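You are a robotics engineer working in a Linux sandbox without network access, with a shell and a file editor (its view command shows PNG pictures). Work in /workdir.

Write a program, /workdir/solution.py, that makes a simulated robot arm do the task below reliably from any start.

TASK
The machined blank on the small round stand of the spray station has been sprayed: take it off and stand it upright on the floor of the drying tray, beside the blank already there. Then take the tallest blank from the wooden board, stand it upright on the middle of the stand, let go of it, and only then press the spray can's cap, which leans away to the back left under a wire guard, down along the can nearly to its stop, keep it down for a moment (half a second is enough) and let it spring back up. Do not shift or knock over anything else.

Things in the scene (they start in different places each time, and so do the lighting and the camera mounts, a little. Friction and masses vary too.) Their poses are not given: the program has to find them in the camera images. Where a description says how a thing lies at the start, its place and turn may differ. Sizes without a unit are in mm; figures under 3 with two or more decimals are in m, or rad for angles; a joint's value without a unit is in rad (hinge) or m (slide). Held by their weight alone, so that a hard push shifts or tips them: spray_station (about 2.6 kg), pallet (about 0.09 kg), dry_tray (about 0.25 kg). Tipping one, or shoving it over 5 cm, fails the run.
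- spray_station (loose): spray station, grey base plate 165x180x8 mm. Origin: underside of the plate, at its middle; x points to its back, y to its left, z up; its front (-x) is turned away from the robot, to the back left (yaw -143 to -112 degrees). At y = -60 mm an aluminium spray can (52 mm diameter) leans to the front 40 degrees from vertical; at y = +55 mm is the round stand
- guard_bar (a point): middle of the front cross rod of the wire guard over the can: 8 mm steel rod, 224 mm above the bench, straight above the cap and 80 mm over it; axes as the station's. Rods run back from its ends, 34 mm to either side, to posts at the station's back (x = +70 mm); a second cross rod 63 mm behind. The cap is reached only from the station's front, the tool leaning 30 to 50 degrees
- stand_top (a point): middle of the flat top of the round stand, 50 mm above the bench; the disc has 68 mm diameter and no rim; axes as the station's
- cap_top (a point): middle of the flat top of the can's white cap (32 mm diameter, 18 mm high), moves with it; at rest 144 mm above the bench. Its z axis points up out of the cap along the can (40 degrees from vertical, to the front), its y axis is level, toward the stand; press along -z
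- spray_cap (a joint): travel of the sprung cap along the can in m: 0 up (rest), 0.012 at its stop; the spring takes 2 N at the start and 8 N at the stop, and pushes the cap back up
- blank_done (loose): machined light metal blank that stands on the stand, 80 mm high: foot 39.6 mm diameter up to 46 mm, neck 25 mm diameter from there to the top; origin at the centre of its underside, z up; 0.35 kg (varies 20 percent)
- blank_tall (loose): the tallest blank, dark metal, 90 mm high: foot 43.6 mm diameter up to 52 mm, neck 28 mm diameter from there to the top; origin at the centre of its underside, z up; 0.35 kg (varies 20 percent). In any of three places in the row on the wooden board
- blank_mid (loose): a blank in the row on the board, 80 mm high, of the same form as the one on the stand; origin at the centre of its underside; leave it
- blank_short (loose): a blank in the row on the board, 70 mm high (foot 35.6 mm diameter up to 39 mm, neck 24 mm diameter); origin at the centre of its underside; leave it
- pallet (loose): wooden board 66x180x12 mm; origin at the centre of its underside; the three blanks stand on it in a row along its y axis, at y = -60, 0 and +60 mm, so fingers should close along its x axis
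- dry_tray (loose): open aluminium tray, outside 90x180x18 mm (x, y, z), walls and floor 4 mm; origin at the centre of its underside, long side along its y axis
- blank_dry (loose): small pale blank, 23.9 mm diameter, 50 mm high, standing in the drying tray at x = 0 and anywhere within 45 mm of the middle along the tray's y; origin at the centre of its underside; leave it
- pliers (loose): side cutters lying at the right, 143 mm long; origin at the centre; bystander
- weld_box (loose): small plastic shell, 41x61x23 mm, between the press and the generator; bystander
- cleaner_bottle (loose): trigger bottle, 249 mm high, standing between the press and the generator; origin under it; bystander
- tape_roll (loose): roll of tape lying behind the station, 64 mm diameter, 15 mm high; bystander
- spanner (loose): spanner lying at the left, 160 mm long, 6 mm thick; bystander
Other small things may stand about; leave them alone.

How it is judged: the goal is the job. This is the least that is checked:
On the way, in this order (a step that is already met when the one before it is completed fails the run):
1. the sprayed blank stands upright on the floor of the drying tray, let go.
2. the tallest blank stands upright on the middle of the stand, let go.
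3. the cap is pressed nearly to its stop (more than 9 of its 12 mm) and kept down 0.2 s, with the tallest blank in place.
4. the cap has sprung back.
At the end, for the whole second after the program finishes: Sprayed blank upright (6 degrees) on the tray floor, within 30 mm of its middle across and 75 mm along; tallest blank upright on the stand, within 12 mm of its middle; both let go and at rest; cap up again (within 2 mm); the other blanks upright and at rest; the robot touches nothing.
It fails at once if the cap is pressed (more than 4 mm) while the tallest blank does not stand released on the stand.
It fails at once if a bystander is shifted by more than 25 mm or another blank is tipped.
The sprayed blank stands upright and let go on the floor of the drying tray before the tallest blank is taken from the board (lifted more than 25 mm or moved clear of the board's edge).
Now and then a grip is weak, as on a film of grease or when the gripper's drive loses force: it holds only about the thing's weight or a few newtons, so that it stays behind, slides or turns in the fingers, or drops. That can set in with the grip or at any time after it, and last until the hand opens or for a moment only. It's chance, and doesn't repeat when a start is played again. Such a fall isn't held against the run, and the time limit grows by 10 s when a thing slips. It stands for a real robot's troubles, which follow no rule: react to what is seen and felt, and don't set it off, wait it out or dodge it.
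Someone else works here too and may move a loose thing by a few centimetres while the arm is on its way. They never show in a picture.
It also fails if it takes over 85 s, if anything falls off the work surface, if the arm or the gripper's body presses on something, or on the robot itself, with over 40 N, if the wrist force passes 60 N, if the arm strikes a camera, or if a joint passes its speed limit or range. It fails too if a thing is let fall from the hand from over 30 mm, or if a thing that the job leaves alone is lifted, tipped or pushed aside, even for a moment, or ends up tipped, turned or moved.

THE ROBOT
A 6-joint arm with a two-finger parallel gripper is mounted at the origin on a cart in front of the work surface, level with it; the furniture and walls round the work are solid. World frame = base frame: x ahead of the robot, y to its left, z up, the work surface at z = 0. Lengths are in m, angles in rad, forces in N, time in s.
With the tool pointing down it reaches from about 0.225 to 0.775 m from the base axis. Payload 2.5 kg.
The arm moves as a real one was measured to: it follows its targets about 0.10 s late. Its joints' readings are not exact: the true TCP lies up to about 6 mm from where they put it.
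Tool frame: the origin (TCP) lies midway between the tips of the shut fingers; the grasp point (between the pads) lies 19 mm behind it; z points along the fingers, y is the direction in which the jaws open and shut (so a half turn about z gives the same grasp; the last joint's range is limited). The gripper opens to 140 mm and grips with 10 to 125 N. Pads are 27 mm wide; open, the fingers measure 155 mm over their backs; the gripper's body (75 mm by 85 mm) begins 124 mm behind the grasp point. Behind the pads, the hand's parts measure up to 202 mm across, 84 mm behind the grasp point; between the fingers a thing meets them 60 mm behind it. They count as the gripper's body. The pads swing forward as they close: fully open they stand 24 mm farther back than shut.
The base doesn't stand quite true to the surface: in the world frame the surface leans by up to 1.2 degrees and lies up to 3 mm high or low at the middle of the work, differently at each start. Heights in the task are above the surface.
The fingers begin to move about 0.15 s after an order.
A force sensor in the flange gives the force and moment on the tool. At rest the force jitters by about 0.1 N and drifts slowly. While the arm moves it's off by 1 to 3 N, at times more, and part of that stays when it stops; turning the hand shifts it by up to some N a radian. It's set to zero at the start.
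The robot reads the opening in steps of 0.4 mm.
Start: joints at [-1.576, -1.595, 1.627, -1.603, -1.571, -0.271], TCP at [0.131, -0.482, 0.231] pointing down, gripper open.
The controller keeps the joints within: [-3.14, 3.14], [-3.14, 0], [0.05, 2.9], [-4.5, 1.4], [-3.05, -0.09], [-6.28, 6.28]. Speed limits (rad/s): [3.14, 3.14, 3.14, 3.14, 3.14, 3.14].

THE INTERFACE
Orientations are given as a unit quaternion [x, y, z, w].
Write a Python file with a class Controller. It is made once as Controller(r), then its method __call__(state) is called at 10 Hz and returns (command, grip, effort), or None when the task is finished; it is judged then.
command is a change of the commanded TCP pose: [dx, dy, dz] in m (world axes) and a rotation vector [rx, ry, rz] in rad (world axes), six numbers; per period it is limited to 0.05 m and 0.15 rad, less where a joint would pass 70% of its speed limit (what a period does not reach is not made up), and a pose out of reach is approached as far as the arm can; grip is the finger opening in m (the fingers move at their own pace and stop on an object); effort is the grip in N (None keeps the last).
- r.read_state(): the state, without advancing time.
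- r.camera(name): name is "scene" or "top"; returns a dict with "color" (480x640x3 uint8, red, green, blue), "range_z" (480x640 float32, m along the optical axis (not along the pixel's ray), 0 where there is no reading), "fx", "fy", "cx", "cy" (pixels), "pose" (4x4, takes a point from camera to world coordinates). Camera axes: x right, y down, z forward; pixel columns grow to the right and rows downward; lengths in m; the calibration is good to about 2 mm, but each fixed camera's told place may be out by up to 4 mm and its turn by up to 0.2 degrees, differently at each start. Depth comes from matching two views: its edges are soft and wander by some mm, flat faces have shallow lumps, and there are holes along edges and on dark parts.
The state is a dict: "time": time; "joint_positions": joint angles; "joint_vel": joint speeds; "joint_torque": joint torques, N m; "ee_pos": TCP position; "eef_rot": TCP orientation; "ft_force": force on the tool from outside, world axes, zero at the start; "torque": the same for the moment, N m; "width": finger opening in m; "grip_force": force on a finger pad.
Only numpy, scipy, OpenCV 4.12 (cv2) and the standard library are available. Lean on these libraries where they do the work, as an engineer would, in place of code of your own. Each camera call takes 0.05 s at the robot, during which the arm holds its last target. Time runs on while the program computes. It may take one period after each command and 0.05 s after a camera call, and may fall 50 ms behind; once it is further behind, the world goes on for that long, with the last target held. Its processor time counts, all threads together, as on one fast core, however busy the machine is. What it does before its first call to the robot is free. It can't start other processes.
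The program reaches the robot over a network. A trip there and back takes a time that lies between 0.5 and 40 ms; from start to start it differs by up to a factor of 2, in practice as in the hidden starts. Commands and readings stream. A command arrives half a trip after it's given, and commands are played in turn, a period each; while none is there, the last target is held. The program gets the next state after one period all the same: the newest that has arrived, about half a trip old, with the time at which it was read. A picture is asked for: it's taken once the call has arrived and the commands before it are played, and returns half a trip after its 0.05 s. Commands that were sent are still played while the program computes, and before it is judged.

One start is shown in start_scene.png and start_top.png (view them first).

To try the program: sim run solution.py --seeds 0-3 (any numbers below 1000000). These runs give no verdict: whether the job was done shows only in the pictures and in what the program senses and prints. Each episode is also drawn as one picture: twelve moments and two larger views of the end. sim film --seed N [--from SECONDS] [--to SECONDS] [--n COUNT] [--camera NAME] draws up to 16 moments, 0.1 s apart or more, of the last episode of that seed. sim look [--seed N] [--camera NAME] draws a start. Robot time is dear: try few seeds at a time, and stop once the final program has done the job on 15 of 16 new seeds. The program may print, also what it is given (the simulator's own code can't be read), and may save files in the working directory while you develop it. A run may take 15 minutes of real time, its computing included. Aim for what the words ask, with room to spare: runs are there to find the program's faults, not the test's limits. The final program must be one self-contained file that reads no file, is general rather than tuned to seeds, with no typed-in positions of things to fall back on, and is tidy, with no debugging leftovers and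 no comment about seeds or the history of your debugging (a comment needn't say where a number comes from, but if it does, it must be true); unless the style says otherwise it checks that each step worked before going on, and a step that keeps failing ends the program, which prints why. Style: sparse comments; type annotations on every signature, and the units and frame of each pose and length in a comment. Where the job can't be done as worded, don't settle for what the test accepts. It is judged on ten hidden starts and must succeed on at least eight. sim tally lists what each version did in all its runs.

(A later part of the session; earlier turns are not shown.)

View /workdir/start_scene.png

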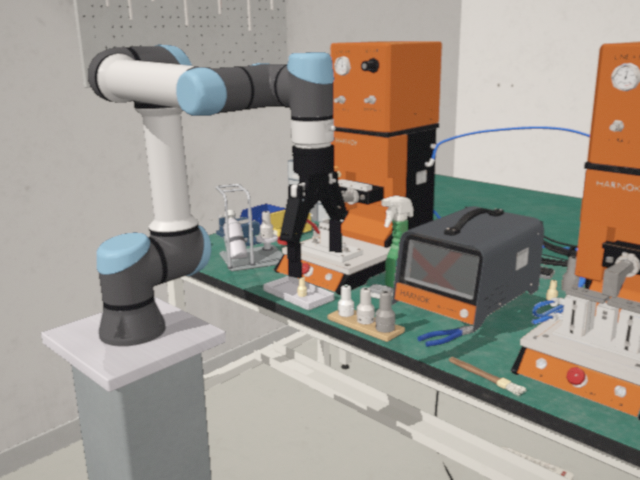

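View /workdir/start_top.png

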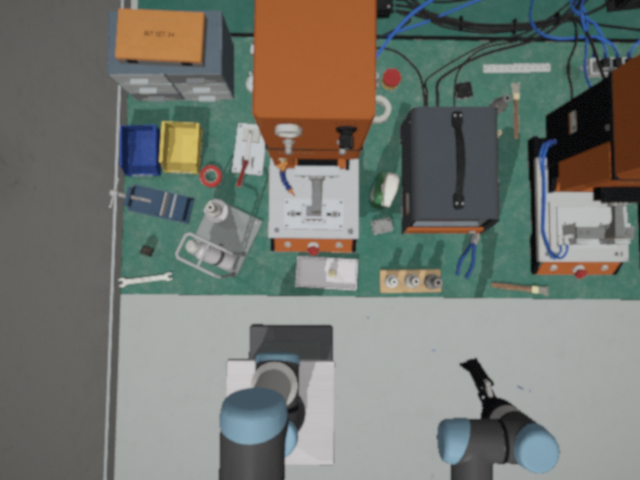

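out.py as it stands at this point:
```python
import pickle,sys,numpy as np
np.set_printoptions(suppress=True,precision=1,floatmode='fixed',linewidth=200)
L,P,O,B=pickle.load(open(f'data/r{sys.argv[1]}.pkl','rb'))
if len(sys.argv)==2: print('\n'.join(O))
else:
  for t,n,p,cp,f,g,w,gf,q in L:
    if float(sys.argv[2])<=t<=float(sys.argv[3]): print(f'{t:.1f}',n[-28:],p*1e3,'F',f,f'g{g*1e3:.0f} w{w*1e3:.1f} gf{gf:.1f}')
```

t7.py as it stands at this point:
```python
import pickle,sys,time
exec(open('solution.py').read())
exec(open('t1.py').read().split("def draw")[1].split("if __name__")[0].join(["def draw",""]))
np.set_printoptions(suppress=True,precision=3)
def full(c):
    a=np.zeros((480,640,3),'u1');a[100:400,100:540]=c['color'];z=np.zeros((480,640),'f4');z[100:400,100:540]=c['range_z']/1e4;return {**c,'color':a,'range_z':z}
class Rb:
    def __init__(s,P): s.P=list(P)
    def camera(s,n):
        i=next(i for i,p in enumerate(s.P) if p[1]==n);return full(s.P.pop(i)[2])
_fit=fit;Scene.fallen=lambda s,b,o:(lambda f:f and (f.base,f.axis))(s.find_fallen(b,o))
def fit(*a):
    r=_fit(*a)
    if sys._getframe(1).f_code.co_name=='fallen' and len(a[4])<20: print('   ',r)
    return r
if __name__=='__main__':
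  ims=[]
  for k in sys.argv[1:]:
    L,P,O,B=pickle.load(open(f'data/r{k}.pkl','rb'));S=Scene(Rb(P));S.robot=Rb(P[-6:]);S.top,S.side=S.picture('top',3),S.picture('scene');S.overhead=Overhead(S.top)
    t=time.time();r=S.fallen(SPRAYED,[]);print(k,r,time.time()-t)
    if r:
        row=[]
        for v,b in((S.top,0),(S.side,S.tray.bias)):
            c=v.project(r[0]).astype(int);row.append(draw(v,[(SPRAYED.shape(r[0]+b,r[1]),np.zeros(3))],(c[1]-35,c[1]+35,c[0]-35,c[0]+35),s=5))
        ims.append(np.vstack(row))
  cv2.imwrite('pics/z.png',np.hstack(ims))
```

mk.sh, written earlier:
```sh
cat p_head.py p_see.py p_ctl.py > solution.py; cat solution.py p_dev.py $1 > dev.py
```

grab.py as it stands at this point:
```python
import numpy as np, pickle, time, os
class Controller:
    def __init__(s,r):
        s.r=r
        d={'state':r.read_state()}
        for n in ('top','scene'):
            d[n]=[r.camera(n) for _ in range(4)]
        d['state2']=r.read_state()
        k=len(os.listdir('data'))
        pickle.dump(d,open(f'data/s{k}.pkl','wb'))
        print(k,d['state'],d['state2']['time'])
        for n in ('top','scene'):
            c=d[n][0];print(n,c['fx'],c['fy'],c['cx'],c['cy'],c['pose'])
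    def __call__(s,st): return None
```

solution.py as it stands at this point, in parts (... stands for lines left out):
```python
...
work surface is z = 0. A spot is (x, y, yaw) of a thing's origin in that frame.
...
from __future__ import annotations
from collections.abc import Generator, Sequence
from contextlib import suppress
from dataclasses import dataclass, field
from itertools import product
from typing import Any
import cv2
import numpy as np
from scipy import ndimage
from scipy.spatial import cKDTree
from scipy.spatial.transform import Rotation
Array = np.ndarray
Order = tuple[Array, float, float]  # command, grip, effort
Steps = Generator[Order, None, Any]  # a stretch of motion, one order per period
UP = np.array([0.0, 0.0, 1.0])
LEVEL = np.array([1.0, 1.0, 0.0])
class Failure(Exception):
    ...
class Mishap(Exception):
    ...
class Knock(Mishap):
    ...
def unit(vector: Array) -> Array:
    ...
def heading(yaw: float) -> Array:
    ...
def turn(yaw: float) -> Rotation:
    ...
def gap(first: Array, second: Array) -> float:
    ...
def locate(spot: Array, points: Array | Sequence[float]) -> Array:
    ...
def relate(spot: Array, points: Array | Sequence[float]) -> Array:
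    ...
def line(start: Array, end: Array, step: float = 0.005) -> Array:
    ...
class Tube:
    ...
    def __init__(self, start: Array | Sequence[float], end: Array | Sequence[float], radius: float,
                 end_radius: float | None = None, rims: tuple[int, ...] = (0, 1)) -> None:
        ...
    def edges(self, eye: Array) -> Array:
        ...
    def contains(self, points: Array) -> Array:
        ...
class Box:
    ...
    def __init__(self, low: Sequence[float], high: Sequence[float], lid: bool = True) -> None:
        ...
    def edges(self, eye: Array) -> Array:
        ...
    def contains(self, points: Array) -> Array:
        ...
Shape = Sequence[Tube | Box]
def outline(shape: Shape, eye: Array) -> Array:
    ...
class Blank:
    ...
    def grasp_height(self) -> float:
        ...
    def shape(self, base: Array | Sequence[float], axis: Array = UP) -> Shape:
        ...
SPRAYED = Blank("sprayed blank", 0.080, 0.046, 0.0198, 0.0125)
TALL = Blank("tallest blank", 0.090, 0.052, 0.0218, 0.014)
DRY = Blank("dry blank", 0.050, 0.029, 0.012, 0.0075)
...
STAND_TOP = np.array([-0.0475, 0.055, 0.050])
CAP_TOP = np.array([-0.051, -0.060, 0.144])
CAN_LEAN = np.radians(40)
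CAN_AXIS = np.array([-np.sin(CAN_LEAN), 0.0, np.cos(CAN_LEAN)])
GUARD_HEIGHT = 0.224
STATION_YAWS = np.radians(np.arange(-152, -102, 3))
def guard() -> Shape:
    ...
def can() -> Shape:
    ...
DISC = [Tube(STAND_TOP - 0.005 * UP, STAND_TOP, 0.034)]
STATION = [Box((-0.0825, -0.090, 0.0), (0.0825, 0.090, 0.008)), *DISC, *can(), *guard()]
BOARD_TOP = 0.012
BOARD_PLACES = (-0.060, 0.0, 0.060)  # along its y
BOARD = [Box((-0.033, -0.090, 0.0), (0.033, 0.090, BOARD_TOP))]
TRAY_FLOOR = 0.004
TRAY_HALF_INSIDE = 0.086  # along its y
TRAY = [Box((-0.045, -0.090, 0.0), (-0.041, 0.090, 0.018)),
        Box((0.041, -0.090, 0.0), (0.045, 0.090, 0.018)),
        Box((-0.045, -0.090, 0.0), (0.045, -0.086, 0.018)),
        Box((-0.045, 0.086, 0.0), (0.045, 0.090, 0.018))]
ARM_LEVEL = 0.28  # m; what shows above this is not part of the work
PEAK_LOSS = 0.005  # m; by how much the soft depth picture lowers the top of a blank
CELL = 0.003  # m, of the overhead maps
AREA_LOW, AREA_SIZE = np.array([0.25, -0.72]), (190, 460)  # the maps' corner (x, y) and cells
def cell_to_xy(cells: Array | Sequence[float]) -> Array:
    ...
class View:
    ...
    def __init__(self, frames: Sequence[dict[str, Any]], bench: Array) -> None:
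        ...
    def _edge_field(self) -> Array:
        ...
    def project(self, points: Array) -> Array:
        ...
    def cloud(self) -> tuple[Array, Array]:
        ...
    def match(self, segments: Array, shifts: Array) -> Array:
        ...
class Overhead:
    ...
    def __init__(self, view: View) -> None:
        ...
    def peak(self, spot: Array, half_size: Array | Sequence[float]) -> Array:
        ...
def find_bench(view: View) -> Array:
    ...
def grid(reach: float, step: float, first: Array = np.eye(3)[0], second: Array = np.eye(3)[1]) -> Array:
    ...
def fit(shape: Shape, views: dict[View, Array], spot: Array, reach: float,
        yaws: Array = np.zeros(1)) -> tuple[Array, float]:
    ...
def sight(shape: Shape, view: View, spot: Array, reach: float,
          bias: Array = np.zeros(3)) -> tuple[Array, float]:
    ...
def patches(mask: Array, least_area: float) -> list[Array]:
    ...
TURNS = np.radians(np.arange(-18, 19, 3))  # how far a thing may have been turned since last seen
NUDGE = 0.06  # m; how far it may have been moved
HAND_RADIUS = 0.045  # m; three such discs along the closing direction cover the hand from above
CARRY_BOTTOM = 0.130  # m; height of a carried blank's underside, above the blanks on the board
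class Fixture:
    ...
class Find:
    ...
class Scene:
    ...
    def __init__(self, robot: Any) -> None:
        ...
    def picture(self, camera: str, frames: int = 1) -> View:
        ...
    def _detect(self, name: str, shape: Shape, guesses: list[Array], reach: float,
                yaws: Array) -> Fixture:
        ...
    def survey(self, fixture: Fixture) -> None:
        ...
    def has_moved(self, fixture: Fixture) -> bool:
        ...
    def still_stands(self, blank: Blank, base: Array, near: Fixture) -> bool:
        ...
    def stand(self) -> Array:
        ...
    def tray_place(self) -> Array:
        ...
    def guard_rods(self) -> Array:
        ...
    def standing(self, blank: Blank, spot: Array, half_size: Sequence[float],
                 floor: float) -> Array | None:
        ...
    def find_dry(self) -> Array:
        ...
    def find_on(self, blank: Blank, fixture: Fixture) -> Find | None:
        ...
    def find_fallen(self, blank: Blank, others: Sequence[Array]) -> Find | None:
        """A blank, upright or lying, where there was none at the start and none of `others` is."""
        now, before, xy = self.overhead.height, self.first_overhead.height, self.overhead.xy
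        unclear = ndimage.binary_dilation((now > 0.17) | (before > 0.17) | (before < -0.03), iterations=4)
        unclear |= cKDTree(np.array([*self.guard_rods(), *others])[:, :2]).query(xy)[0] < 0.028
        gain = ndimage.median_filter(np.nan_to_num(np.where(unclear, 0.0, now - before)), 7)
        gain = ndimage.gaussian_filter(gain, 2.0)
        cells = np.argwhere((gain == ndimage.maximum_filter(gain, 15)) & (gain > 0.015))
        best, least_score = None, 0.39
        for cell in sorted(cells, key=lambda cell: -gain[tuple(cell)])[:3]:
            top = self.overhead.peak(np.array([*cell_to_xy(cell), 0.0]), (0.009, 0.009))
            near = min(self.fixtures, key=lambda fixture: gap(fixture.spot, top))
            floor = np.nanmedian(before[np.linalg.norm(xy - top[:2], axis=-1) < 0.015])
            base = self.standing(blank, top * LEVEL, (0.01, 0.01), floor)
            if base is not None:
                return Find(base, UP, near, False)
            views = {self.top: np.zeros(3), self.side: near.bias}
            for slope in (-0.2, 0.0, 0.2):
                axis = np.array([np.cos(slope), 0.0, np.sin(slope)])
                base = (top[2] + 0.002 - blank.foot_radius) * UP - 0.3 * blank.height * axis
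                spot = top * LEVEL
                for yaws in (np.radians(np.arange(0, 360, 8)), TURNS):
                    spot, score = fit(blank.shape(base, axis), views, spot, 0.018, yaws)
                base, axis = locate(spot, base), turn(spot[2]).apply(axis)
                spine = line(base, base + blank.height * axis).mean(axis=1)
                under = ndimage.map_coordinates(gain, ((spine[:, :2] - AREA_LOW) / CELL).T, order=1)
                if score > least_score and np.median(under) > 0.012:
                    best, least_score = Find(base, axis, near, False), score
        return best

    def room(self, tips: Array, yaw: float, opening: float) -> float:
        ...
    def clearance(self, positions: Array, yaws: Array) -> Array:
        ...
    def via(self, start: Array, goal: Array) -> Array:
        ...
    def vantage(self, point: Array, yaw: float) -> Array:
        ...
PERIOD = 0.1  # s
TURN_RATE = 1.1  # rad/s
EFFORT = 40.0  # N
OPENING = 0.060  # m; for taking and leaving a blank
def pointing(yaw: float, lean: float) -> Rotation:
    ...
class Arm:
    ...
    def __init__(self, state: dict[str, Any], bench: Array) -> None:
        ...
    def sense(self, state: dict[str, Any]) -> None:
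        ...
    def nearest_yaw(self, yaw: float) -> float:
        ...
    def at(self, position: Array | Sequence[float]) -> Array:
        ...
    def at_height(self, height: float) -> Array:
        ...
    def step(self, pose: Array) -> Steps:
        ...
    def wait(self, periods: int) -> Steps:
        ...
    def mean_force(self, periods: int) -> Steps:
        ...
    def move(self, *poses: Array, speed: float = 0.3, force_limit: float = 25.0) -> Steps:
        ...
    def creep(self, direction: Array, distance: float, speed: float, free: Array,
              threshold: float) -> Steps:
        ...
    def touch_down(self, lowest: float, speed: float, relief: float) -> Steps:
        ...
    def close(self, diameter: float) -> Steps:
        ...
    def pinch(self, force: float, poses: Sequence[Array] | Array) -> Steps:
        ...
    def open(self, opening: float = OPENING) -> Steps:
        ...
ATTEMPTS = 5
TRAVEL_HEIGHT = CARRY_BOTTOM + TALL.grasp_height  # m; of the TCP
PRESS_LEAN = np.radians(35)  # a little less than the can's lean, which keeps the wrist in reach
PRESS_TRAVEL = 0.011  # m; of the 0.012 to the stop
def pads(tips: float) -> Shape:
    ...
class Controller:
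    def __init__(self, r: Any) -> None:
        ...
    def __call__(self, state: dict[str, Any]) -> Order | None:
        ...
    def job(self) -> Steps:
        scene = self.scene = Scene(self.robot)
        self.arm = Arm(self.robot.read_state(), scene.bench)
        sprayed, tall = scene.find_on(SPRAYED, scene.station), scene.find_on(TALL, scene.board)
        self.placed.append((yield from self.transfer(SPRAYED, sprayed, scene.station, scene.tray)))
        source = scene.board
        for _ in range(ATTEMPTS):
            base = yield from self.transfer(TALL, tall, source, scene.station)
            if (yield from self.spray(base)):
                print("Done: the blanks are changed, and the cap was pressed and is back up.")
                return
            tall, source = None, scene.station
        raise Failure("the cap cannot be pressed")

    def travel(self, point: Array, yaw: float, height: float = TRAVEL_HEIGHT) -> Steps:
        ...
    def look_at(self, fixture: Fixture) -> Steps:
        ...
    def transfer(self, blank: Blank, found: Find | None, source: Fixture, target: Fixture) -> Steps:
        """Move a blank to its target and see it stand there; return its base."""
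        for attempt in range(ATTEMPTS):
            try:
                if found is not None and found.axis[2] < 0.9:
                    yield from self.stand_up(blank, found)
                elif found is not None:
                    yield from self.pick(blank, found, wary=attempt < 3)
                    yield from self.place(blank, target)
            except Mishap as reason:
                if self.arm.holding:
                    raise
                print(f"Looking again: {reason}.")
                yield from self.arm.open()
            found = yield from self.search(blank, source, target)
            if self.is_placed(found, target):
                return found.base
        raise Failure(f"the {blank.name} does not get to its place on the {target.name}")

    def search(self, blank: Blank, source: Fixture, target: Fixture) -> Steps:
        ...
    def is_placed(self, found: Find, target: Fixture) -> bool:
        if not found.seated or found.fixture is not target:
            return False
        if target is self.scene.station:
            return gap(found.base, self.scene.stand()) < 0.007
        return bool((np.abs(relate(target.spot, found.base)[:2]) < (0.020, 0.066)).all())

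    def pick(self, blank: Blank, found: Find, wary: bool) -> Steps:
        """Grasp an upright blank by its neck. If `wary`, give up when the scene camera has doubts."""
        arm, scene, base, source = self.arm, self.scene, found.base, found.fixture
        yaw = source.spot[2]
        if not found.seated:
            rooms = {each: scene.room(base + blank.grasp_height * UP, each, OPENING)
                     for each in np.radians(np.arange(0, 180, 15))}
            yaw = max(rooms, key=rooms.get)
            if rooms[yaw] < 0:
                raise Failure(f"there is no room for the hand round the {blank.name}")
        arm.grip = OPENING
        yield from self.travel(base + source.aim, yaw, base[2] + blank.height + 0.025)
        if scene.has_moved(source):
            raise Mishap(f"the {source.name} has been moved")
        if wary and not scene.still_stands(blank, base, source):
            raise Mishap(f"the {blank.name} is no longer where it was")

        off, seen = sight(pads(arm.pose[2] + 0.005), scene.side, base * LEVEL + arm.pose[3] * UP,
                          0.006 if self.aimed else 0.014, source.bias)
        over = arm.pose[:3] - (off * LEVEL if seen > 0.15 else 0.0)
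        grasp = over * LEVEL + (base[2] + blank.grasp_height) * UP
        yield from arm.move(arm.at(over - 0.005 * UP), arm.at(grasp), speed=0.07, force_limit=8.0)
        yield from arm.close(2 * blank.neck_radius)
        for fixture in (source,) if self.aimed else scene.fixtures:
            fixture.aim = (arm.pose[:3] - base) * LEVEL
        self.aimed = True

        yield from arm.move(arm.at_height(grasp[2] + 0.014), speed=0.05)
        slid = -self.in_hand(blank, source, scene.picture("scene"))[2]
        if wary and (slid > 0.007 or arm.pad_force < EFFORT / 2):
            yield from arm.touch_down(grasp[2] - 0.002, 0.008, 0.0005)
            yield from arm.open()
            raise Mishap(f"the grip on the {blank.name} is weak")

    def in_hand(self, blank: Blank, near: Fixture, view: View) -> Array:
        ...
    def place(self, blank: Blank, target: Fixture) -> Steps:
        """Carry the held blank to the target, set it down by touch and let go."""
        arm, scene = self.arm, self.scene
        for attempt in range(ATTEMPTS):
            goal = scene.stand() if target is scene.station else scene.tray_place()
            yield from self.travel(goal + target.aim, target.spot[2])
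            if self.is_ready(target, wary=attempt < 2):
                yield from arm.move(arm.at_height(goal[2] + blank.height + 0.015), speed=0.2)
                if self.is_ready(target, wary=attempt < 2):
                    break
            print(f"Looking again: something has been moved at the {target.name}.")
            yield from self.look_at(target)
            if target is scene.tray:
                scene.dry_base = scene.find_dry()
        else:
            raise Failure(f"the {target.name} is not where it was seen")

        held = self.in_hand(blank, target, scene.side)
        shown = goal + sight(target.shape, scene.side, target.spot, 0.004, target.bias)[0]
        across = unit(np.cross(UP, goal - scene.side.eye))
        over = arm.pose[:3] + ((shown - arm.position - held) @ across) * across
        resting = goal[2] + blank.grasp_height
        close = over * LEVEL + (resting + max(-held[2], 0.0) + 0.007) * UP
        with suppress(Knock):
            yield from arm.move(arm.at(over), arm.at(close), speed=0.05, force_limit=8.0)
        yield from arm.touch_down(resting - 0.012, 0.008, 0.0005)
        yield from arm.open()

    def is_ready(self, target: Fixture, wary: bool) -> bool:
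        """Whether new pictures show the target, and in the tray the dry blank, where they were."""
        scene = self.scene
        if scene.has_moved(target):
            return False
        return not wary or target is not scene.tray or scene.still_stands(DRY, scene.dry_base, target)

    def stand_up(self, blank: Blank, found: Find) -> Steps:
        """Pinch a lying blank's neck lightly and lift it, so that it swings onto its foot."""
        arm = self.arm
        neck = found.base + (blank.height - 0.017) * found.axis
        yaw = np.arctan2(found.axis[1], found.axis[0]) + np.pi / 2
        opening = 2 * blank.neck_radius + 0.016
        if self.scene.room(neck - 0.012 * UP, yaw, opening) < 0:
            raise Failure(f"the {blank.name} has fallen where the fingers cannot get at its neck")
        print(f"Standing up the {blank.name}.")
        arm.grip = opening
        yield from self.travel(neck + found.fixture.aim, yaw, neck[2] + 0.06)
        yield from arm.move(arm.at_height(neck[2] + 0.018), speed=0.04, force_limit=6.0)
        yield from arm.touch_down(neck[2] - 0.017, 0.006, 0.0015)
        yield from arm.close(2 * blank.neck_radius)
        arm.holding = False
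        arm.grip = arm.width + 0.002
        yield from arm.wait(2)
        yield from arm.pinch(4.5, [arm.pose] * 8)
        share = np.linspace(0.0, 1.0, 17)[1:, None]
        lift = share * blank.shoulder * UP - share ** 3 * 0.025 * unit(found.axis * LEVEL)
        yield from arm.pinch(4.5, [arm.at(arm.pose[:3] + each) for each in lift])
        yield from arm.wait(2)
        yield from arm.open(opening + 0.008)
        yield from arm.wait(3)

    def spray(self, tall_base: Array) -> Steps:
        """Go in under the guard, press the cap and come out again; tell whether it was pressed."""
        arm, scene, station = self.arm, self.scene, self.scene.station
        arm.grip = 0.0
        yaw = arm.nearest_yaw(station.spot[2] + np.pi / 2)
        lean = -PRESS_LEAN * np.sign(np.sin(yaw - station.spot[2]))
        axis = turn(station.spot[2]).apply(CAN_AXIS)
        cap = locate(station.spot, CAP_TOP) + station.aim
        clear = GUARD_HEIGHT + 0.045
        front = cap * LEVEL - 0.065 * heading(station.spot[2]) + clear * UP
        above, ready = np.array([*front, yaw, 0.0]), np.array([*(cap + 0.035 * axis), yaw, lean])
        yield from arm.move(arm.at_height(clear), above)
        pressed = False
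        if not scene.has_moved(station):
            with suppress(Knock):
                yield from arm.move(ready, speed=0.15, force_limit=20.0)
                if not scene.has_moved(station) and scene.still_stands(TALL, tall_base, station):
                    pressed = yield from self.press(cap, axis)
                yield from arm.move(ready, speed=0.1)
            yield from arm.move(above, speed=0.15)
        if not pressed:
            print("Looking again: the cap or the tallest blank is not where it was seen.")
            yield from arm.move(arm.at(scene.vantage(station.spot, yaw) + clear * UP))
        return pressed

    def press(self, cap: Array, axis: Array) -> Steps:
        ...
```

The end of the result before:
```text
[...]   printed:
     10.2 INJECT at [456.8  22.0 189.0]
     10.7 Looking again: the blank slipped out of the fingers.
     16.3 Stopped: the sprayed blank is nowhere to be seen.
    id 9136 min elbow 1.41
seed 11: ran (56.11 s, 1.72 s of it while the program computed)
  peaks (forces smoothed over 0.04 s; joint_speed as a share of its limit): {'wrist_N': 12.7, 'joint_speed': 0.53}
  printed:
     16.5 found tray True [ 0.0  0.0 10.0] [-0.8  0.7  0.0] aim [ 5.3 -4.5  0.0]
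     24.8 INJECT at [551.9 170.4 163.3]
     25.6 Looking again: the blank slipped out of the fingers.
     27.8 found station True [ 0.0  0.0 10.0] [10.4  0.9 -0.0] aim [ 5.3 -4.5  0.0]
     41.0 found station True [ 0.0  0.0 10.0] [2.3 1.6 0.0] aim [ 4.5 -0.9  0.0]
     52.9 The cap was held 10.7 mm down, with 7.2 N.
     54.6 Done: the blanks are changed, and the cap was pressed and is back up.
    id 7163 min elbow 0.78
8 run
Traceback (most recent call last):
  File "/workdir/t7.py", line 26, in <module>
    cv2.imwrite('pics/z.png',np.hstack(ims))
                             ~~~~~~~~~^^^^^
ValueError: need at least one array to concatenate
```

```bash
cd /workdir; python3 out.py 5620 | grep -E 'in_hand|Look'; python3 out.py 5620 7 9.6; python3 out.py 5620 32.5 35 ; python3 out.py 7003 | grep -E 'in_hand|Look';  python3 out.py 7003 33 35.5; python3 out.py 6277 | tail -32;python3 out.py 9136 | tail -32; python3 - <<'E'
import pickle,sys,numpy as np,cv2
R=[]
for k,i in((6277,-8),(6277,-4),(9136,-12),(9136,-8),(9087,-4)):
    L,P,O,B=pickle.load(open(f'data/r{k}.pkl','rb'))
    a=P[i-1][2]['color'][70:220,50:380] if P[i-1][1]=='top' else P[i][2]['color'][70:220,50:380];b=[p for p in P if p[1]=='scene'][-1][2]['color'][90:240,110:330]
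    R.append(cv2.resize(np.hstack([a,b])[...,::-1],None,fx=2.4,fy=2.4,interpolation=cv2.INTER_CUBIC))
cv2.imwrite('pics/z.png',np.vstack(R))
E
```

View /workdir/pics/z.png

```text
  8.4 # sight in_hand 2 [ 1.1 -0.9 -1.4] 0.29
  9.5 Looking again: the grip on the sprayed blank is weak.
 17.7 # sight in_hand 2 [ 1.1 -0.9 11.9] 0.31
 21.6 # sight in_hand 2 [ 0.9 -1.1  8.4] 0.34
 32.3 # sight in_hand 2 [ 1.0 -1.0 -1.4] 0.25
 35.0 Looking again: the grip on the tallest blank is weak.
 43.0 # sight in_hand 2 [ 0.0  0.0 12.6] 0.22
 46.1 # sight in_hand 2 [ 0.0  0.0 10.5] 0.34
7.1 transfer/pick/close/wait [589.7 218.7 103.0] F [ 5.3 -0.7  0.4] g21 w25.7 gf0.0
7.2 transfer/pick/close/wait [589.7 218.7 103.0] F [5.6 0.3 0.9] g23 w23.8 gf0.4
7.3 transfer/pick/close/wait [589.8 218.8 103.1] F [ 5.7 -0.1  2.7] g19 w21.9 gf13.4
7.4 transfer/pick/close/wait [589.8 218.8 103.1] F [ 4.9 -0.5 -0.9] g0 w22.7 gf6.2
7.5 transfer/pick/close/wait [589.8 218.8 103.1] F [4.9 0.2 7.4] g0 w21.2 gf22.8
7.6 transfer/pick/close/wait [589.9 218.8 103.3] F [ 4.7 -0.8  2.4] g0 w20.0 gf39.8
7.7 transfer/pick/close/wait [589.9 218.7 103.3] F [ 5.0 -1.1  3.3] g0 w20.0 gf39.6
7.8 transfer/pick/move [589.9 218.7 103.3] F [ 5.1 -0.7  2.0] g0 w21.5 gf19.7
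7.9 transfer/pick/move [589.8 218.7 103.3] F [ 5.4 -0.8  0.9] g0 w21.5 gf17.9
8.0 transfer/pick/move [589.7 218.7 104.4] F [ 5.1 -0.9  0.6] g0 w21.5 gf15.8
8.1 transfer/pick/move [589.7 218.7 107.1] F [ 5.2 -0.7 -0.4] g0 w21.5 gf12.1
8.2 transfer/pick/move [589.7 218.7 111.2] F [ 4.6 -1.1  0.2] g0 w20.4 gf16.5
8.3 transfer/pick/move [589.8 218.7 114.7] F [ 5.2 -0.3  0.0] g0 w20.0 gf17.4
8.4 r/pick/touch_down/mean_force [589.8 218.7 116.6] F [ 5.2 -0.6  0.1] g0 w19.7 gf17.4
8.6 r/pick/touch_down/mean_force [589.8 218.7 117.1] F [ 5.2 -0.6  0.2] g0 w19.7 gf17.4
8.7 ansfer/pick/touch_down/creep [589.8 218.7 117.1] F [ 5.2 -0.4  0.2] g0 w19.7 gf17.4
8.8 ansfer/pick/touch_down/creep [589.8 218.7 117.0] F [ 5.3 -0.3  1.3] g0 w19.7 gf17.5
8.9 transfer/pick/touch_down [590.0 218.8 116.7] F [5.1 0.0 4.1] g0 w19.7 gf18.1
9.0 ransfer/pick/touch_down/wait [590.0 218.8 116.2] F [ 5.6 -0.4  3.4] g0 w19.7 gf19.0
9.1 transfer/pick/open/wait [589.8 218.7 116.9] F [ 5.5 -0.5  0.3] g60 w19.7 gf17.7
9.2 transfer/pick/open/wait [589.8 218.7 117.3] F [ 5.6 -0.7  0.1] g60 w19.7 gf17.0
9.3 transfer/pick/open/wait [589.8 218.7 117.3] F [ 5.2 -0.6 -0.4] g60 w21.9 gf0.0
9.4 transfer/pick/open/wait [589.7 218.7 117.2] F [ 5.3 -0.4 -0.2] g60 w46.1 gf0.0
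9.5 r/search/look_at/travel/move [589.7 218.7 117.2] F [ 5.2 -0.6 -0.3] g60 w60.1 gf0.0
9.6 r/search/look_at/travel/move [589.6 218.7 117.7] F [ 4.9 -0.5 -1.7] g60 w60.1 gf0.0
32.5 r/pick/touch_down/mean_force [ 399.3 -140.8   85.0] F [-1.3  1.2 -0.6] g0 w24.6 gf6.2
32.6 ansfer/pick/touch_down/creep [ 399.3 -140.9   85.0] F [-1.3  1.2 -0.6] g0 w24.6 gf6.2
32.7 ansfer/pick/touch_down/creep [ 399.3 -140.9   85.0] F [-1.3  1.4  0.6] g0 w24.6 gf6.3
32.8 ansfer/pick/touch_down/creep [ 399.3 -140.9   84.4] F [-1.1  1.1  0.8] g0 w24.6 gf6.7
32.9 ansfer/pick/touch_down/creep [ 399.3 -140.9   83.7] F [-1.5  1.1  1.0] g0 w24.6 gf7.2
33.0 ansfer/pick/touch_down/creep [ 399.3 -140.9   82.9] F [-1.4  1.8  1.1] g0 w24.6 gf7.7
33.1 ansfer/pick/touch_down/creep [ 399.3 -140.9   82.1] F [-1.3  1.9  1.3] g0 w24.6 gf8.2
33.2 ansfer/pick/touch_down/creep [ 399.3 -140.9   81.3] F [-1.2  1.8  1.4] g0 w24.6 gf6.4
33.3 ansfer/pick/touch_down/creep [ 399.3 -140.9   80.5] F [-1.3  1.8  1.1] g0 w24.6 gf6.4
33.4 ansfer/pick/touch_down/creep [ 399.3 -140.9   79.7] F [-1.4  1.8  1.3] g0 w24.9 gf6.4
33.5 ansfer/pick/touch_down/creep [ 399.3 -140.9   78.9] F [-1.6  1.5  1.1] g0 w24.9 gf6.4
33.6 ansfer/pick/touch_down/creep [ 399.3 -140.9   78.1] F [-1.4  1.6  1.5] g0 w24.9 gf6.4
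33.7 ansfer/pick/touch_down/creep [ 399.3 -140.9   77.3] F [-1.5  1.3  1.4] g0 w24.9 gf6.4
33.8 ansfer/pick/touch_down/creep [ 399.3 -140.9   76.5] F [-1.4  1.4  1.4] g0 w24.9 gf6.4
33.9 ansfer/pick/touch_down/creep [ 399.3 -140.9   75.7] F [-1.1  1.6  1.6] g0 w24.9 gf6.4
34.0 ansfer/pick/touch_down/creep [ 399.3 -140.9   74.9] F [-1.3  1.2  1.5] g0 w24.9 gf6.4
34.1 ansfer/pick/touch_down/creep [ 399.3 -140.9   74.1] F [-1.5  1.4  1.3] g0 w25.3 gf6.4
34.2 ansfer/pick/touch_down/creep [ 399.3 -140.9   73.3] F [-1.6  1.5  1.4] g0 w25.3 gf6.4
34.3 ansfer/pick/touch_down/creep [ 399.3 -140.9   72.5] F [-1.3  1.9  1.5] g0 w25.3 gf6.4
34.4 ansfer/pick/touch_down/creep [ 399.3 -140.9   71.7] F [-1.6  1.7  1.6] g0 w25.3 gf6.4
34.5 ansfer/pick/touch_down/creep [ 399.3 -140.9   70.9] F [-1.3  2.0  1.8] g0 w25.3 gf6.4
34.6 transfer/pick/open/wait [ 399.3 -140.9   70.1] F [-1.4  1.9  1.5] g60 w25.3 gf6.4
34.7 transfer/pick/open/wait [ 399.3 -140.9   69.3] F [-1.6  1.9  1.1] g60 w25.3 gf6.4
34.8 transfer/pick/open/wait [ 399.3 -140.9   69.1] F [-1.5  1.8  0.2] g60 w27.6 gf0.0
34.9 transfer/pick/open/wait [ 399.2 -140.8   69.0] F [-1.3  1.7  0.1] g60 w51.8 gf0.0
35.0 r/search/look_at/travel/move [ 399.2 -140.8   69.0] F [-1.2  1.7  0.4] g60 w60.1 gf0.0
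  8.6 # sight in_hand 2 [-2.1  1.8 11.2] 0.35
 12.8 # sight in_hand 2 [-0.5  0.5  8.4] 0.37
 23.7 # sight in_hand 2 [ 0.5 -0.5 -1.4] 0.34
 26.4 Looking again: the grip on the tallest blank is weak.
 34.4 # sight in_hand 2 [ 0.5 -0.5 -0.7] 0.33
 35.5 Looking again: the grip on the tallest blank is weak.
 43.4 # sight in_hand 2 [ 1.0 -0.9 11.9] 0.29
 46.4 # sight in_hand 2 [ 0.0  0.0 10.5] 0.41
33.0 transfer/pick/close/wait [412.8 -61.2  71.0] F [ 0.8 -0.4  0.5] g26 w30.6 gf0.0
33.1 transfer/pick/close/wait [412.8 -61.2  71.0] F [ 1.1 -0.3  0.6] g24 w28.7 gf0.0
33.2 transfer/pick/close/wait [412.9 -61.2  71.0] F [ 1.5 -0.1  2.0] g26 w26.5 gf0.2
33.3 transfer/pick/close/wait [413.0 -61.2  71.1] F [2.6 0.1 4.7] g22 w24.9 gf13.1
33.4 transfer/pick/close/wait [413.0 -61.2  71.1] F [ 0.9 -0.2 -0.4] g0 w25.7 gf4.7
33.5 transfer/pick/close/wait [413.0 -61.2  71.1] F [ 3.1  0.5 10.9] g0 w24.2 gf24.5
33.6 transfer/pick/close/wait [413.0 -61.2  71.3] F [-0.3  0.5  6.4] g0 w23.4 gf38.8
33.7 transfer/pick/close/wait [413.0 -61.3  71.3] F [-0.2  0.2  5.4] g0 w23.4 gf39.0
33.8 transfer/pick/move [413.0 -61.2  71.2] F [ 1.0 -0.1  2.3] g0 w24.2 gf25.9
33.9 transfer/pick/move [412.9 -61.2  71.2] F [ 1.5 -0.4 -0.6] g0 w24.2 gf23.2
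34.0 transfer/pick/move [412.8 -61.1  72.3] F [ 1.3 -0.1 -0.5] g0 w24.2 gf22.4
34.1 transfer/pick/move [412.8 -61.1  75.1] F [ 1.9  0.1 -1.1] g0 w24.2 gf20.5
34.2 transfer/pick/move [412.8 -61.1  79.2] F [ 1.2  0.1 -0.6] g0 w24.2 gf17.8
34.3 transfer/pick/move [412.9 -61.2  82.6] F [ 0.9 -0.1 -0.8] g0 w23.8 gf21.8
34.4 r/pick/touch_down/mean_force [412.8 -61.2  84.5] F [ 0.9 -0.1 -1.5] g0 w23.8 gf22.8
34.6 r/pick/touch_down/mean_force [412.8 -61.2  85.0] F [ 1.4 -0.3 -1.4] g0 w23.8 gf22.8
34.7 ansfer/pick/touch_down/creep [412.8 -61.1  85.0] F [ 1.3 -0.1 -1.4] g0 w23.8 gf22.8
34.8 ansfer/pick/touch_down/creep [412.8 -61.2  84.9] F [ 1.5 -0.3  0.2] g0 w23.8 gf23.0
34.9 transfer/pick/touch_down [413.0 -61.3  84.5] F [ 1.3 -0.2  3.0] g0 w23.8 gf23.6
35.0 ransfer/pick/touch_down/wait [413.0 -61.3  84.0] F [ 1.5 -0.3  2.0] g0 w23.8 gf24.0
35.1 transfer/pick/open/wait [412.8 -61.2  84.6] F [ 1.2  0.1 -1.0] g60 w23.8 gf23.1
35.2 transfer/pick/open/wait [412.8 -61.2  85.0] F [ 1.5 -0.4 -1.3] g60 w23.8 gf22.8
35.3 transfer/pick/open/wait [412.8 -61.2  85.0] F [ 1.0 -0.1 -0.6] g60 w26.1 gf0.0
35.4 transfer/pick/open/wait [412.8 -61.2  85.0] F [ 1.2  0.2 -0.1] g60 w50.3 gf0.0
  0.0 # fit standing 4 0.006 [-4.0 -1.7  0.0] 0.42
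  4.0 # fit has_moved 11 0.06 [-0.3 -0.7  0.0] 0.36
  4.0 # fit has_moved 11 0.0 [-0.3 -0.7  0.0] 0.36
  4.0 # sight still_stands 4 [0.0 0.0 0.7] 0.37
  4.0 # sight pick 2 [ 3.2 -2.7  3.5] 0.52
  8.3 # sight in_hand 2 [ 3.7 -3.2 11.9] 0.34
 11.1 # fit has_moved 4 0.06 [ 2.3  0.7 -0.5] 0.51
 11.1 # fit has_moved 4 0.0 [ 2.3  0.7 -0.5] 0.51
 11.1 # sight still_stands 4 [-0.0  0.0 -1.4] 0.4
 12.1 # fit has_moved 4 0.06 [ 3.3  1.0 -0.5] 0.44
 12.1 # fit has_moved 4 0.0 [ 3.3  1.0 -0.5] 0.44
 12.1 # sight still_stands 4 [-0.0  0.0 -1.4] 0.41
 12.1 # sight in_hand 2 [ 3.2 -3.7  8.4] 0.25
 12.1 # sight place 4 [ 0.4 -0.5 -0.7] 0.3
 17.5 # fit _detect 4 0.06 [0.0 0.0 0.0] 0.4
 17.5 # sight _detect 4 [-1.3  1.6  2.8] 0.31
 17.5 # fit standing 4 0.006 [ 0.3 -2.0  0.0] 0.26
 17.5 found tray True [ 0.0  0.0 10.0] [-1.9 -2.1  0.0] aim [-3.2  2.7  0.0]
 19.1 # fit has_moved 1 0.06 [0.7 1.3 0.0] 0.75
 19.1 # fit has_moved 1 0.0 [0.7 1.3 0.0] 0.75
 19.1 # sight still_stands 4 [ 0.5 -0.5  0.0] 0.38
 19.1 # sight pick 2 [ 2.0 -2.0  3.5] 0.42
 23.7 # sight in_hand 2 [ 3.5 -3.4 12.6] 0.32
 24.8 INJECT at [ 420.7 -102.7  188.8]
 25.3 Looking again: the blank slipped out of the fingers.
 26.8 # fit _detect 11 0.06 [0.0 0.0 0.0] 0.39
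 26.8 # sight _detect 11 [-1.7  1.3  4.2] 0.3
 29.0 # fit _detect 1 0.06 [0.0 0.0 0.0] 0.61
 29.0 # sight _detect 1 [-2.1  1.9  3.5] 0.47
 30.8 # fit _detect 4 0.06 [0.0 0.0 0.0] 0.4
 30.8 # sight _detect 4 [-1.3  1.6  2.8] 0.31
 30.8 Stopped: the tallest blank is nowhere to be seen.
  0.0 # fit _detect 11 0.06 [-56.0  42.0  19.5] 0.07
  0.0 # fit _detect 11 0.06 [ -3.7  -9.7 -12.5] 0.36
  0.0 # sight _detect 11 [ 1.6 -1.3  4.2] 0.26
  0.0 # fit find_dry 4 0.003 [2.0 0.3 0.0] 0.33
  0.0 # fit standing 4 0.006 [ 3.3 -1.3  0.0] 0.27
  0.0 # fit standing 4 0.006 [-0.7 -0.3  0.0] 0.42
  4.1 # fit has_moved 11 0.06 [-0.3 -0.3 -0.5] 0.34
  4.1 # fit has_moved 11 0.0 [-0.3 -0.3 -0.5] 0.34
  4.1 # sight still_stands 4 [0.0 0.0 2.1] 0.3
  4.1 # sight pick 2 [ 1.0 -0.9  6.3] 0.36
  8.8 # sight in_hand 2 [ 1.0 -0.9 12.6] 0.28
 10.2 INJECT at [456.8  22.0 189.0]
 10.7 Looking again: the blank slipped out of the fingers.
 12.6 # fit _detect 4 0.06 [-2.0 -1.3 -1.0] 0.35
 12.6 # sight _detect 4 [ 1.5 -1.4  7.0] 0.23
 12.6 # fit find_fallen 4 0.018 [17.0 10.3 39.0] 0.31
 12.6 # fit find_fallen 4 0.018 [ 0.0 -0.7  0.5] 0.36
 12.6 # fit find_fallen 4 0.018 [  2.3   1.0 215.0] 0.31
 12.6 # fit find_fallen 4 0.018 [2.7 2.7 0.5] 0.37
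 12.6 # fit find_fallen 4 0.018 [  2.3   1.7 219.0] 0.32
 12.6 # fit find_fallen 4 0.018 [ 0.0  0.3 -4.5] 0.34
 14.9 # fit _detect 11 0.06 [0.0 0.3 0.0] 0.36
 14.9 # sight _detect 11 [ 1.6 -1.3  4.2] 0.28
 14.9 # fit find_fallen 4 0.018 [-17.0  -4.0 223.0] 0.3
 14.9 # fit find_fallen 4 0.018 [-1.7  3.0 -5.0] 0.24
 14.9 # fit find_fallen 4 0.018 [-17.0  -9.7 206.5] 0.23
 14.9 # fit find_fallen 4 0.018 [-5.7  7.7 17.5] 0.21
 14.9 # fit find_fallen 4 0.018 [-14.7  -2.0 320.0] 0.21
 14.9 # fit find_fallen 4 0.018 [ 2.3 -1.7 -2.0] 0.22
 16.3 # fit _detect 1 0.06 [0.0 0.0 0.0] 0.61
 16.3 # sight _detect 1 [ 1.7 -2.2  5.6] 0.41
 16.3 Stopped: the sprayed blank is nowhere to be seen.
```

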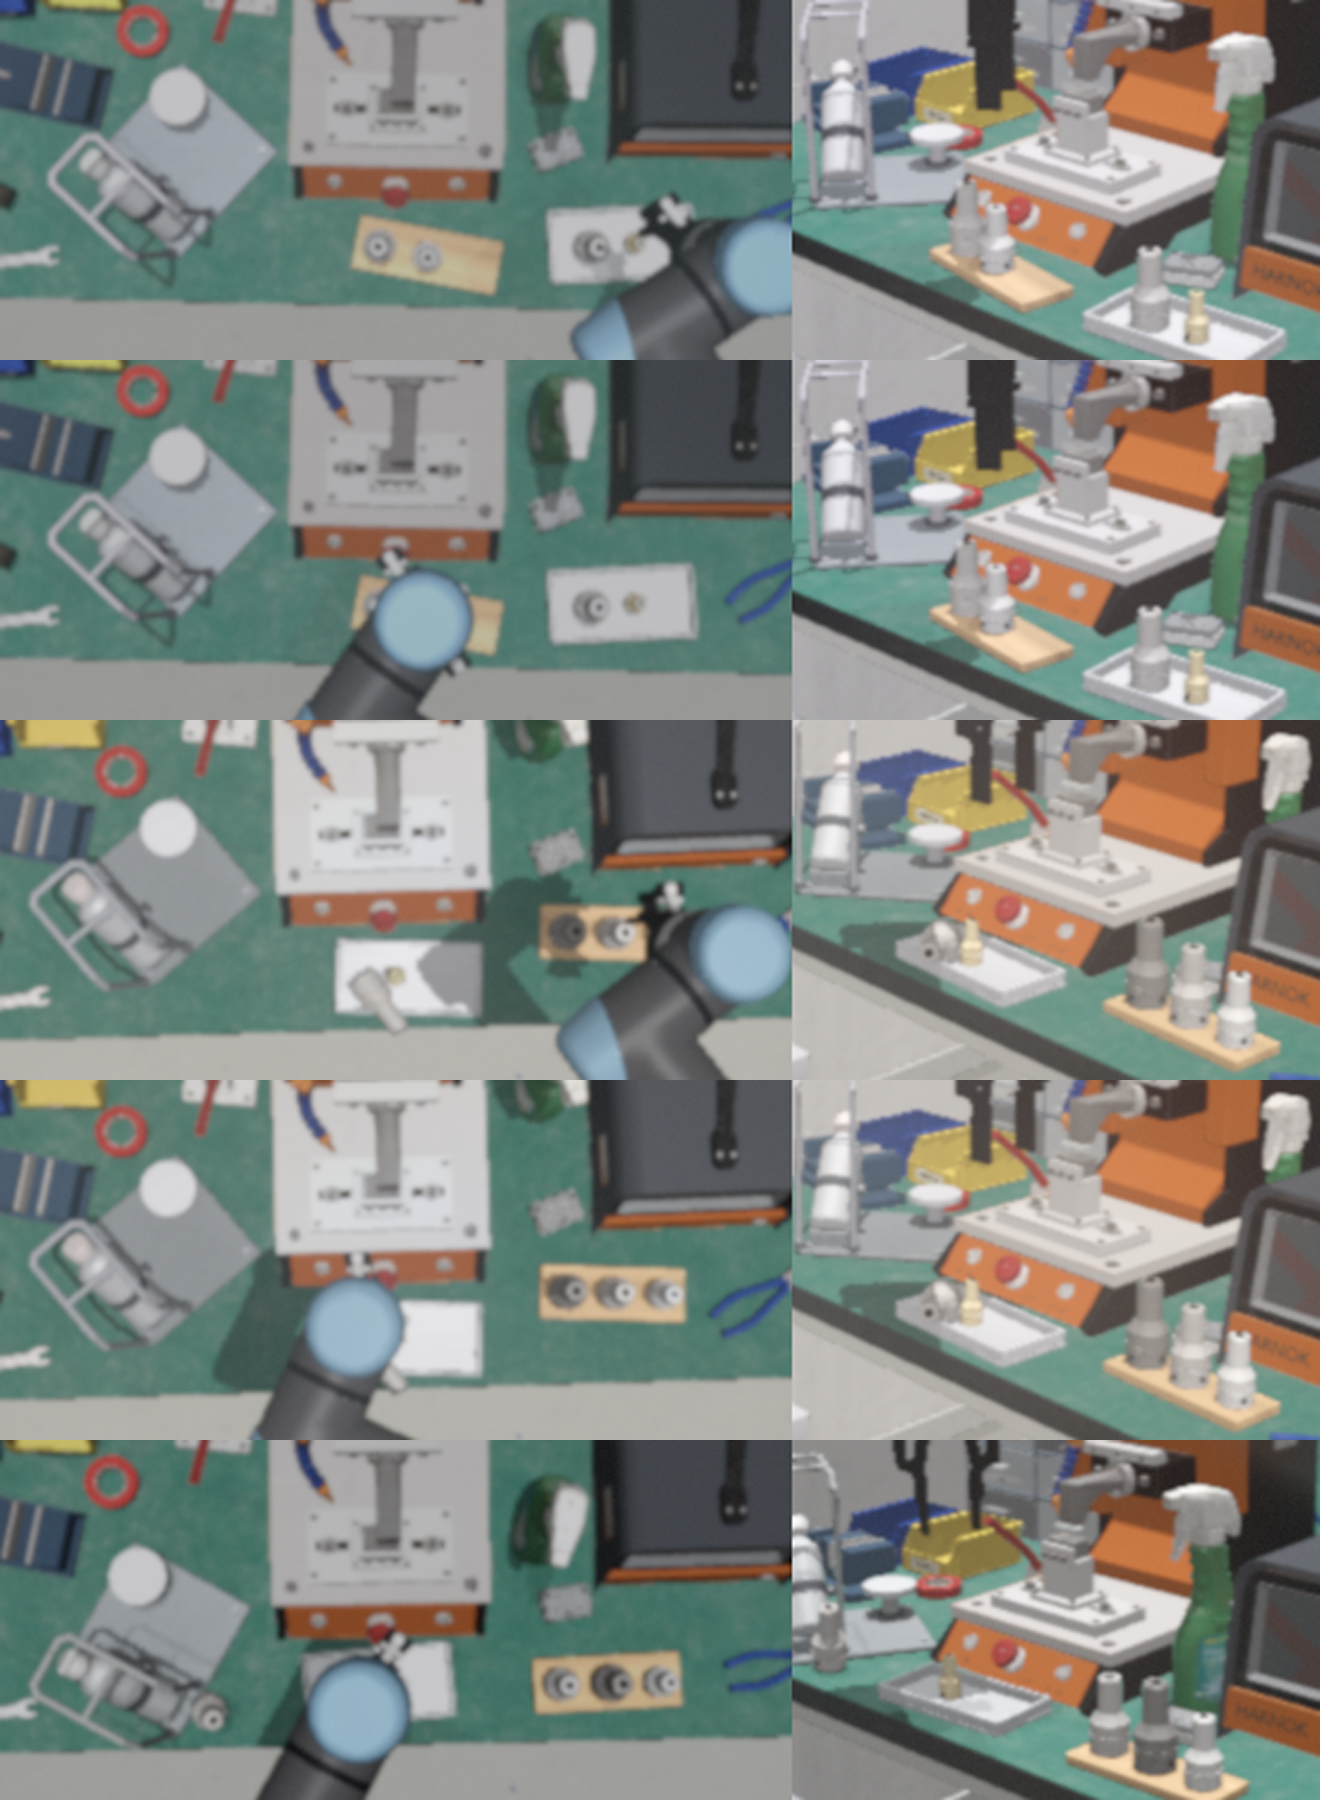

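```bash
cd /workdir; python3 - <<'E'
s=open('p_ctl.py').read()
def rep(a,b):
    global s
    assert s.count(a)==1,(a,s.count(a));s=s.replace(a,b)
rep('''        share = np.linspace(0.0, 1.0, 17)[1:, None]
        lift = share * blank.shoulder * UP - share ** 3 * 0.025 * unit(found.axis * LEVEL)
        yield from arm.pinch(4.5, [arm.at(arm.pose[:3] + each) for each in lift])
''','''        yield from arm.pinch(4.5, np.linspace(arm.pose, arm.at_height(arm.pose[2] + blank.shoulder), 15))
''')
rep("if wary and (slid > 0.007 or arm.pad_force < EFFORT / 2):","if arm.pad_force < 0.7 * EFFORT or (wary and slid > 0.007):")
rep("best, least_score = None, 0.39","best, least_score = None, 0.35")
rep('''        for _ in range(ATTEMPTS):
            base = yield from self.transfer(TALL, tall, source, scene.station)
            if (yield from self.spray(base)):''','''        for attempt in range(ATTEMPTS):
            base = yield from self.transfer(TALL, tall, source, scene.station)
            if (yield from self.spray(base, wary=attempt < 2)):''')
rep("def spray(self, tall_base: Array)","def spray(self, tall_base: Array, wary: bool)")
rep('''                if not scene.has_moved(station) and scene.still_stands(TALL, tall_base, station):
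''','''                if self.is_unchanged(station, TALL, tall_base, wary):
''')
a=s.index("    def is_ready(");b=s.index("    def stand_up(")
s=s[:a]+s[b:]
rep('''    def pick(self, blank: Blank, found: Find, wary: bool) -> Steps:
        """Grasp an upright blank by its neck. If `wary`, give up when the scene camera has doubts."""
''','''    def is_unchanged(self, fixture: Fixture, blank: Blank, base: Array, wary: bool) -> bool:
        """Whether new pictures show a fixture and, if `wary`, a blank where they were.

        Callers stop being wary once the top camera has overruled the scene camera's doubts twice.
        """
        scene = self.scene
        return not scene.has_moved(fixture) and (not wary or scene.still_stands(blank, base, fixture))

    def pick(self, blank: Blank, found: Find, wary: bool) -> Steps:
        """Grasp an upright blank by its neck, lift it a little and check that it comes along."""
''')
rep('''        if scene.has_moved(source):
            raise Mishap(f"the {source.name} has been moved")
        if wary and not scene.still_stands(blank, base, source):
            raise Mishap(f"the {blank.name} is no longer where it was")
''','''        if not self.is_unchanged(source, blank, base, wary):
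            raise Mishap(f"the {source.name} or the {blank.name} has been moved")
''')
rep('''            if self.is_ready(target, wary=attempt < 2):
                yield from arm.move(arm.at_height(goal[2] + blank.height + 0.015), speed=0.2)
                if self.is_ready(target, wary=attempt < 2):
''','''            wary = target is scene.tray and attempt < 2
            if self.is_unchanged(target, DRY, scene.dry_base, wary):
                yield from arm.move(arm.at_height(goal[2] + blank.height + 0.015), speed=0.2)
                if self.is_unchanged(target, DRY, scene.dry_base, wary):
''')
rep("        Callers stop being wary once the top camera has overruled the scene camera's doubts twice.\n","        A lone blank is hard to make out from the side, so repeated tries go by the last survey.\n")
open('p_ctl.py','w').write(s)
E
sh mk.sh; cat > t9.py <<'E'
from t7 import *
import glob
class R2:
    def __init__(s,d): s.d={k:list(d[k]) for k in('top','scene')}
    def camera(s,n): return s.d[n].pop(0)
for k in range(16):
    S=Scene(R2(pickle.load(open(f'data/s{k}.pkl','rb'))));o=S.overhead
    h=sorted(round(o.peak(locate(S.board.spot,(0,y,0))*LEVEL,(.025,.025))[2]*1e3,1) for y in BOARD_PLACES)
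    print(np.array(h),round(o.peak(S.stand()*LEVEL,(.03,.03))[2]*1e3,1),S.find_on(TALL,S.board) is not None,S.find_on(SPRAYED,S.station) is not None,relate(S.tray.spot,S.dry_base)*1e3,S.still_stands(DRY,S.dry_base,S.tray))
v=[]
for f in glob.glob('data/r*.pkl'):
    v+=[l for l in pickle.load(open(f,'rb'))[2] if 'still_stands' in l]
print('\n'.join(sorted(v,key=lambda l:float(l.split()[-1]))[:8]))
E
python3 t9.py; sh mk.sh inj_slip.py; sim run dev.py --seeds 7
```

```text
[ 74.1  85.4 101.2] 124.7 True True [ -0.5 -36.5   4. ] True
[75.7 87.8 96.3] 124.5 True True [  3.   -37.33   4.  ] True
[75.3 87.8 98.4] 125.3 True True [-0.03  39.644  4.   ] True
[77.6 84.9 98.7] 123.4 True True [ 1.369 -4.726  4.   ] True
[ 77.1  86.7 100.2] 126.5 True True [ -0.957 -22.632   4.   ] True
[71.7 86.7 96.8] 131.0 True True [ -0.088 -16.212   4.   ] True
[77.1 84.3 98.1] 127.1 True True [-1.408  1.128  4.   ] True
[74.8 87.2 93.9] 124.8 True True [-0.962 18.823  4.   ] True
[70.5 88.2 98.5] 126.6 True True [-1.249 18.571  4.   ] True
[74.4 89.6 97.5] 125.3 True True [ -1.411 -33.535   4.   ] True
[75.3 86.8 97.4] 122.8 True True [ 3.476 25.436  4.   ] True
[ 75.8  85.8 100.3] 122.5 True True [ -2.679 -20.477   4.   ] True
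[73.4 87.4 97.9] 125.0 True True [ -1.09  -23.523   4.   ] True
[74.4 85.1 98.8] 126.3 True True [-3.667  5.709  4.   ] True
[75.9 87.4 99.6] 126.0 True True [ -0.312 -26.82    4.   ] True
[71.8 87.8 94.6] 127.4 True True [ -1.134 -39.983   4.   ] False
 17.7 # sight still_stands 4 [ 1.1 -0.9 -0.7] 0.26
 28.2 # sight still_stands 4 [-1.0  1.0 -0.7] 0.26
 39.0 # sight still_stands 4 [0.0 0.0 0.0] 0.27
 28.7 # sight still_stands 4 [-0.4  0.5  0.0] 0.29
  4.2 # sight still_stands 4 [-1.1  0.9 -1.4] 0.3
 14.9 # sight still_stands 4 [-1.1  0.9 -2.1] 0.3
  4.3 # sight still_stands 4 [ 0.5 -0.4  2.1] 0.3
  4.1 # sight still_stands 4 [0.0 0.0 2.1] 0.3
seed 7: ran (73.98 s, 1.83 s of it while the program computed)
  peaks (forces smoothed over 0.04 s; joint_speed as a share of its limit): {'wrist_N': 9.13, 'joint_speed': 0.53}
  printed:
      9.3 INJECT at [544.7 159.6 188.4]
      9.8 Looking again: the blank slipped out of the fingers.
     12.0 found station False [-5.3 -8.2 -2.0] [ -8.0 247.3  21.2] aim [-4.3  3.6  0.0]
     12.0 Standing up the sprayed blank.
     28.9 found station False [ 0.0  0.0 10.0] [-23.7 228.0  -3.9] aim [-4.3  3.6  0.0]
     43.3 found tray True [ 0.0  0.0 10.0] [ 1.6 -1.4  0.0] aim [-3.2  2.7  0.0]
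     58.0 found station True [ 0.0  0.0 10.0] [-1.3  0.3  0.0] aim [-3.2  2.7  0.0]
     70.7 The cap was held 10.9 mm down, with 7.1 N.
     72.5 Done: the blanks are changed, and the cap was pressed and is back up.
    id 9087 min elbow 1.08
seed 7 drawn, picture: /workdir/pics/film_57_7.png
1 run
```

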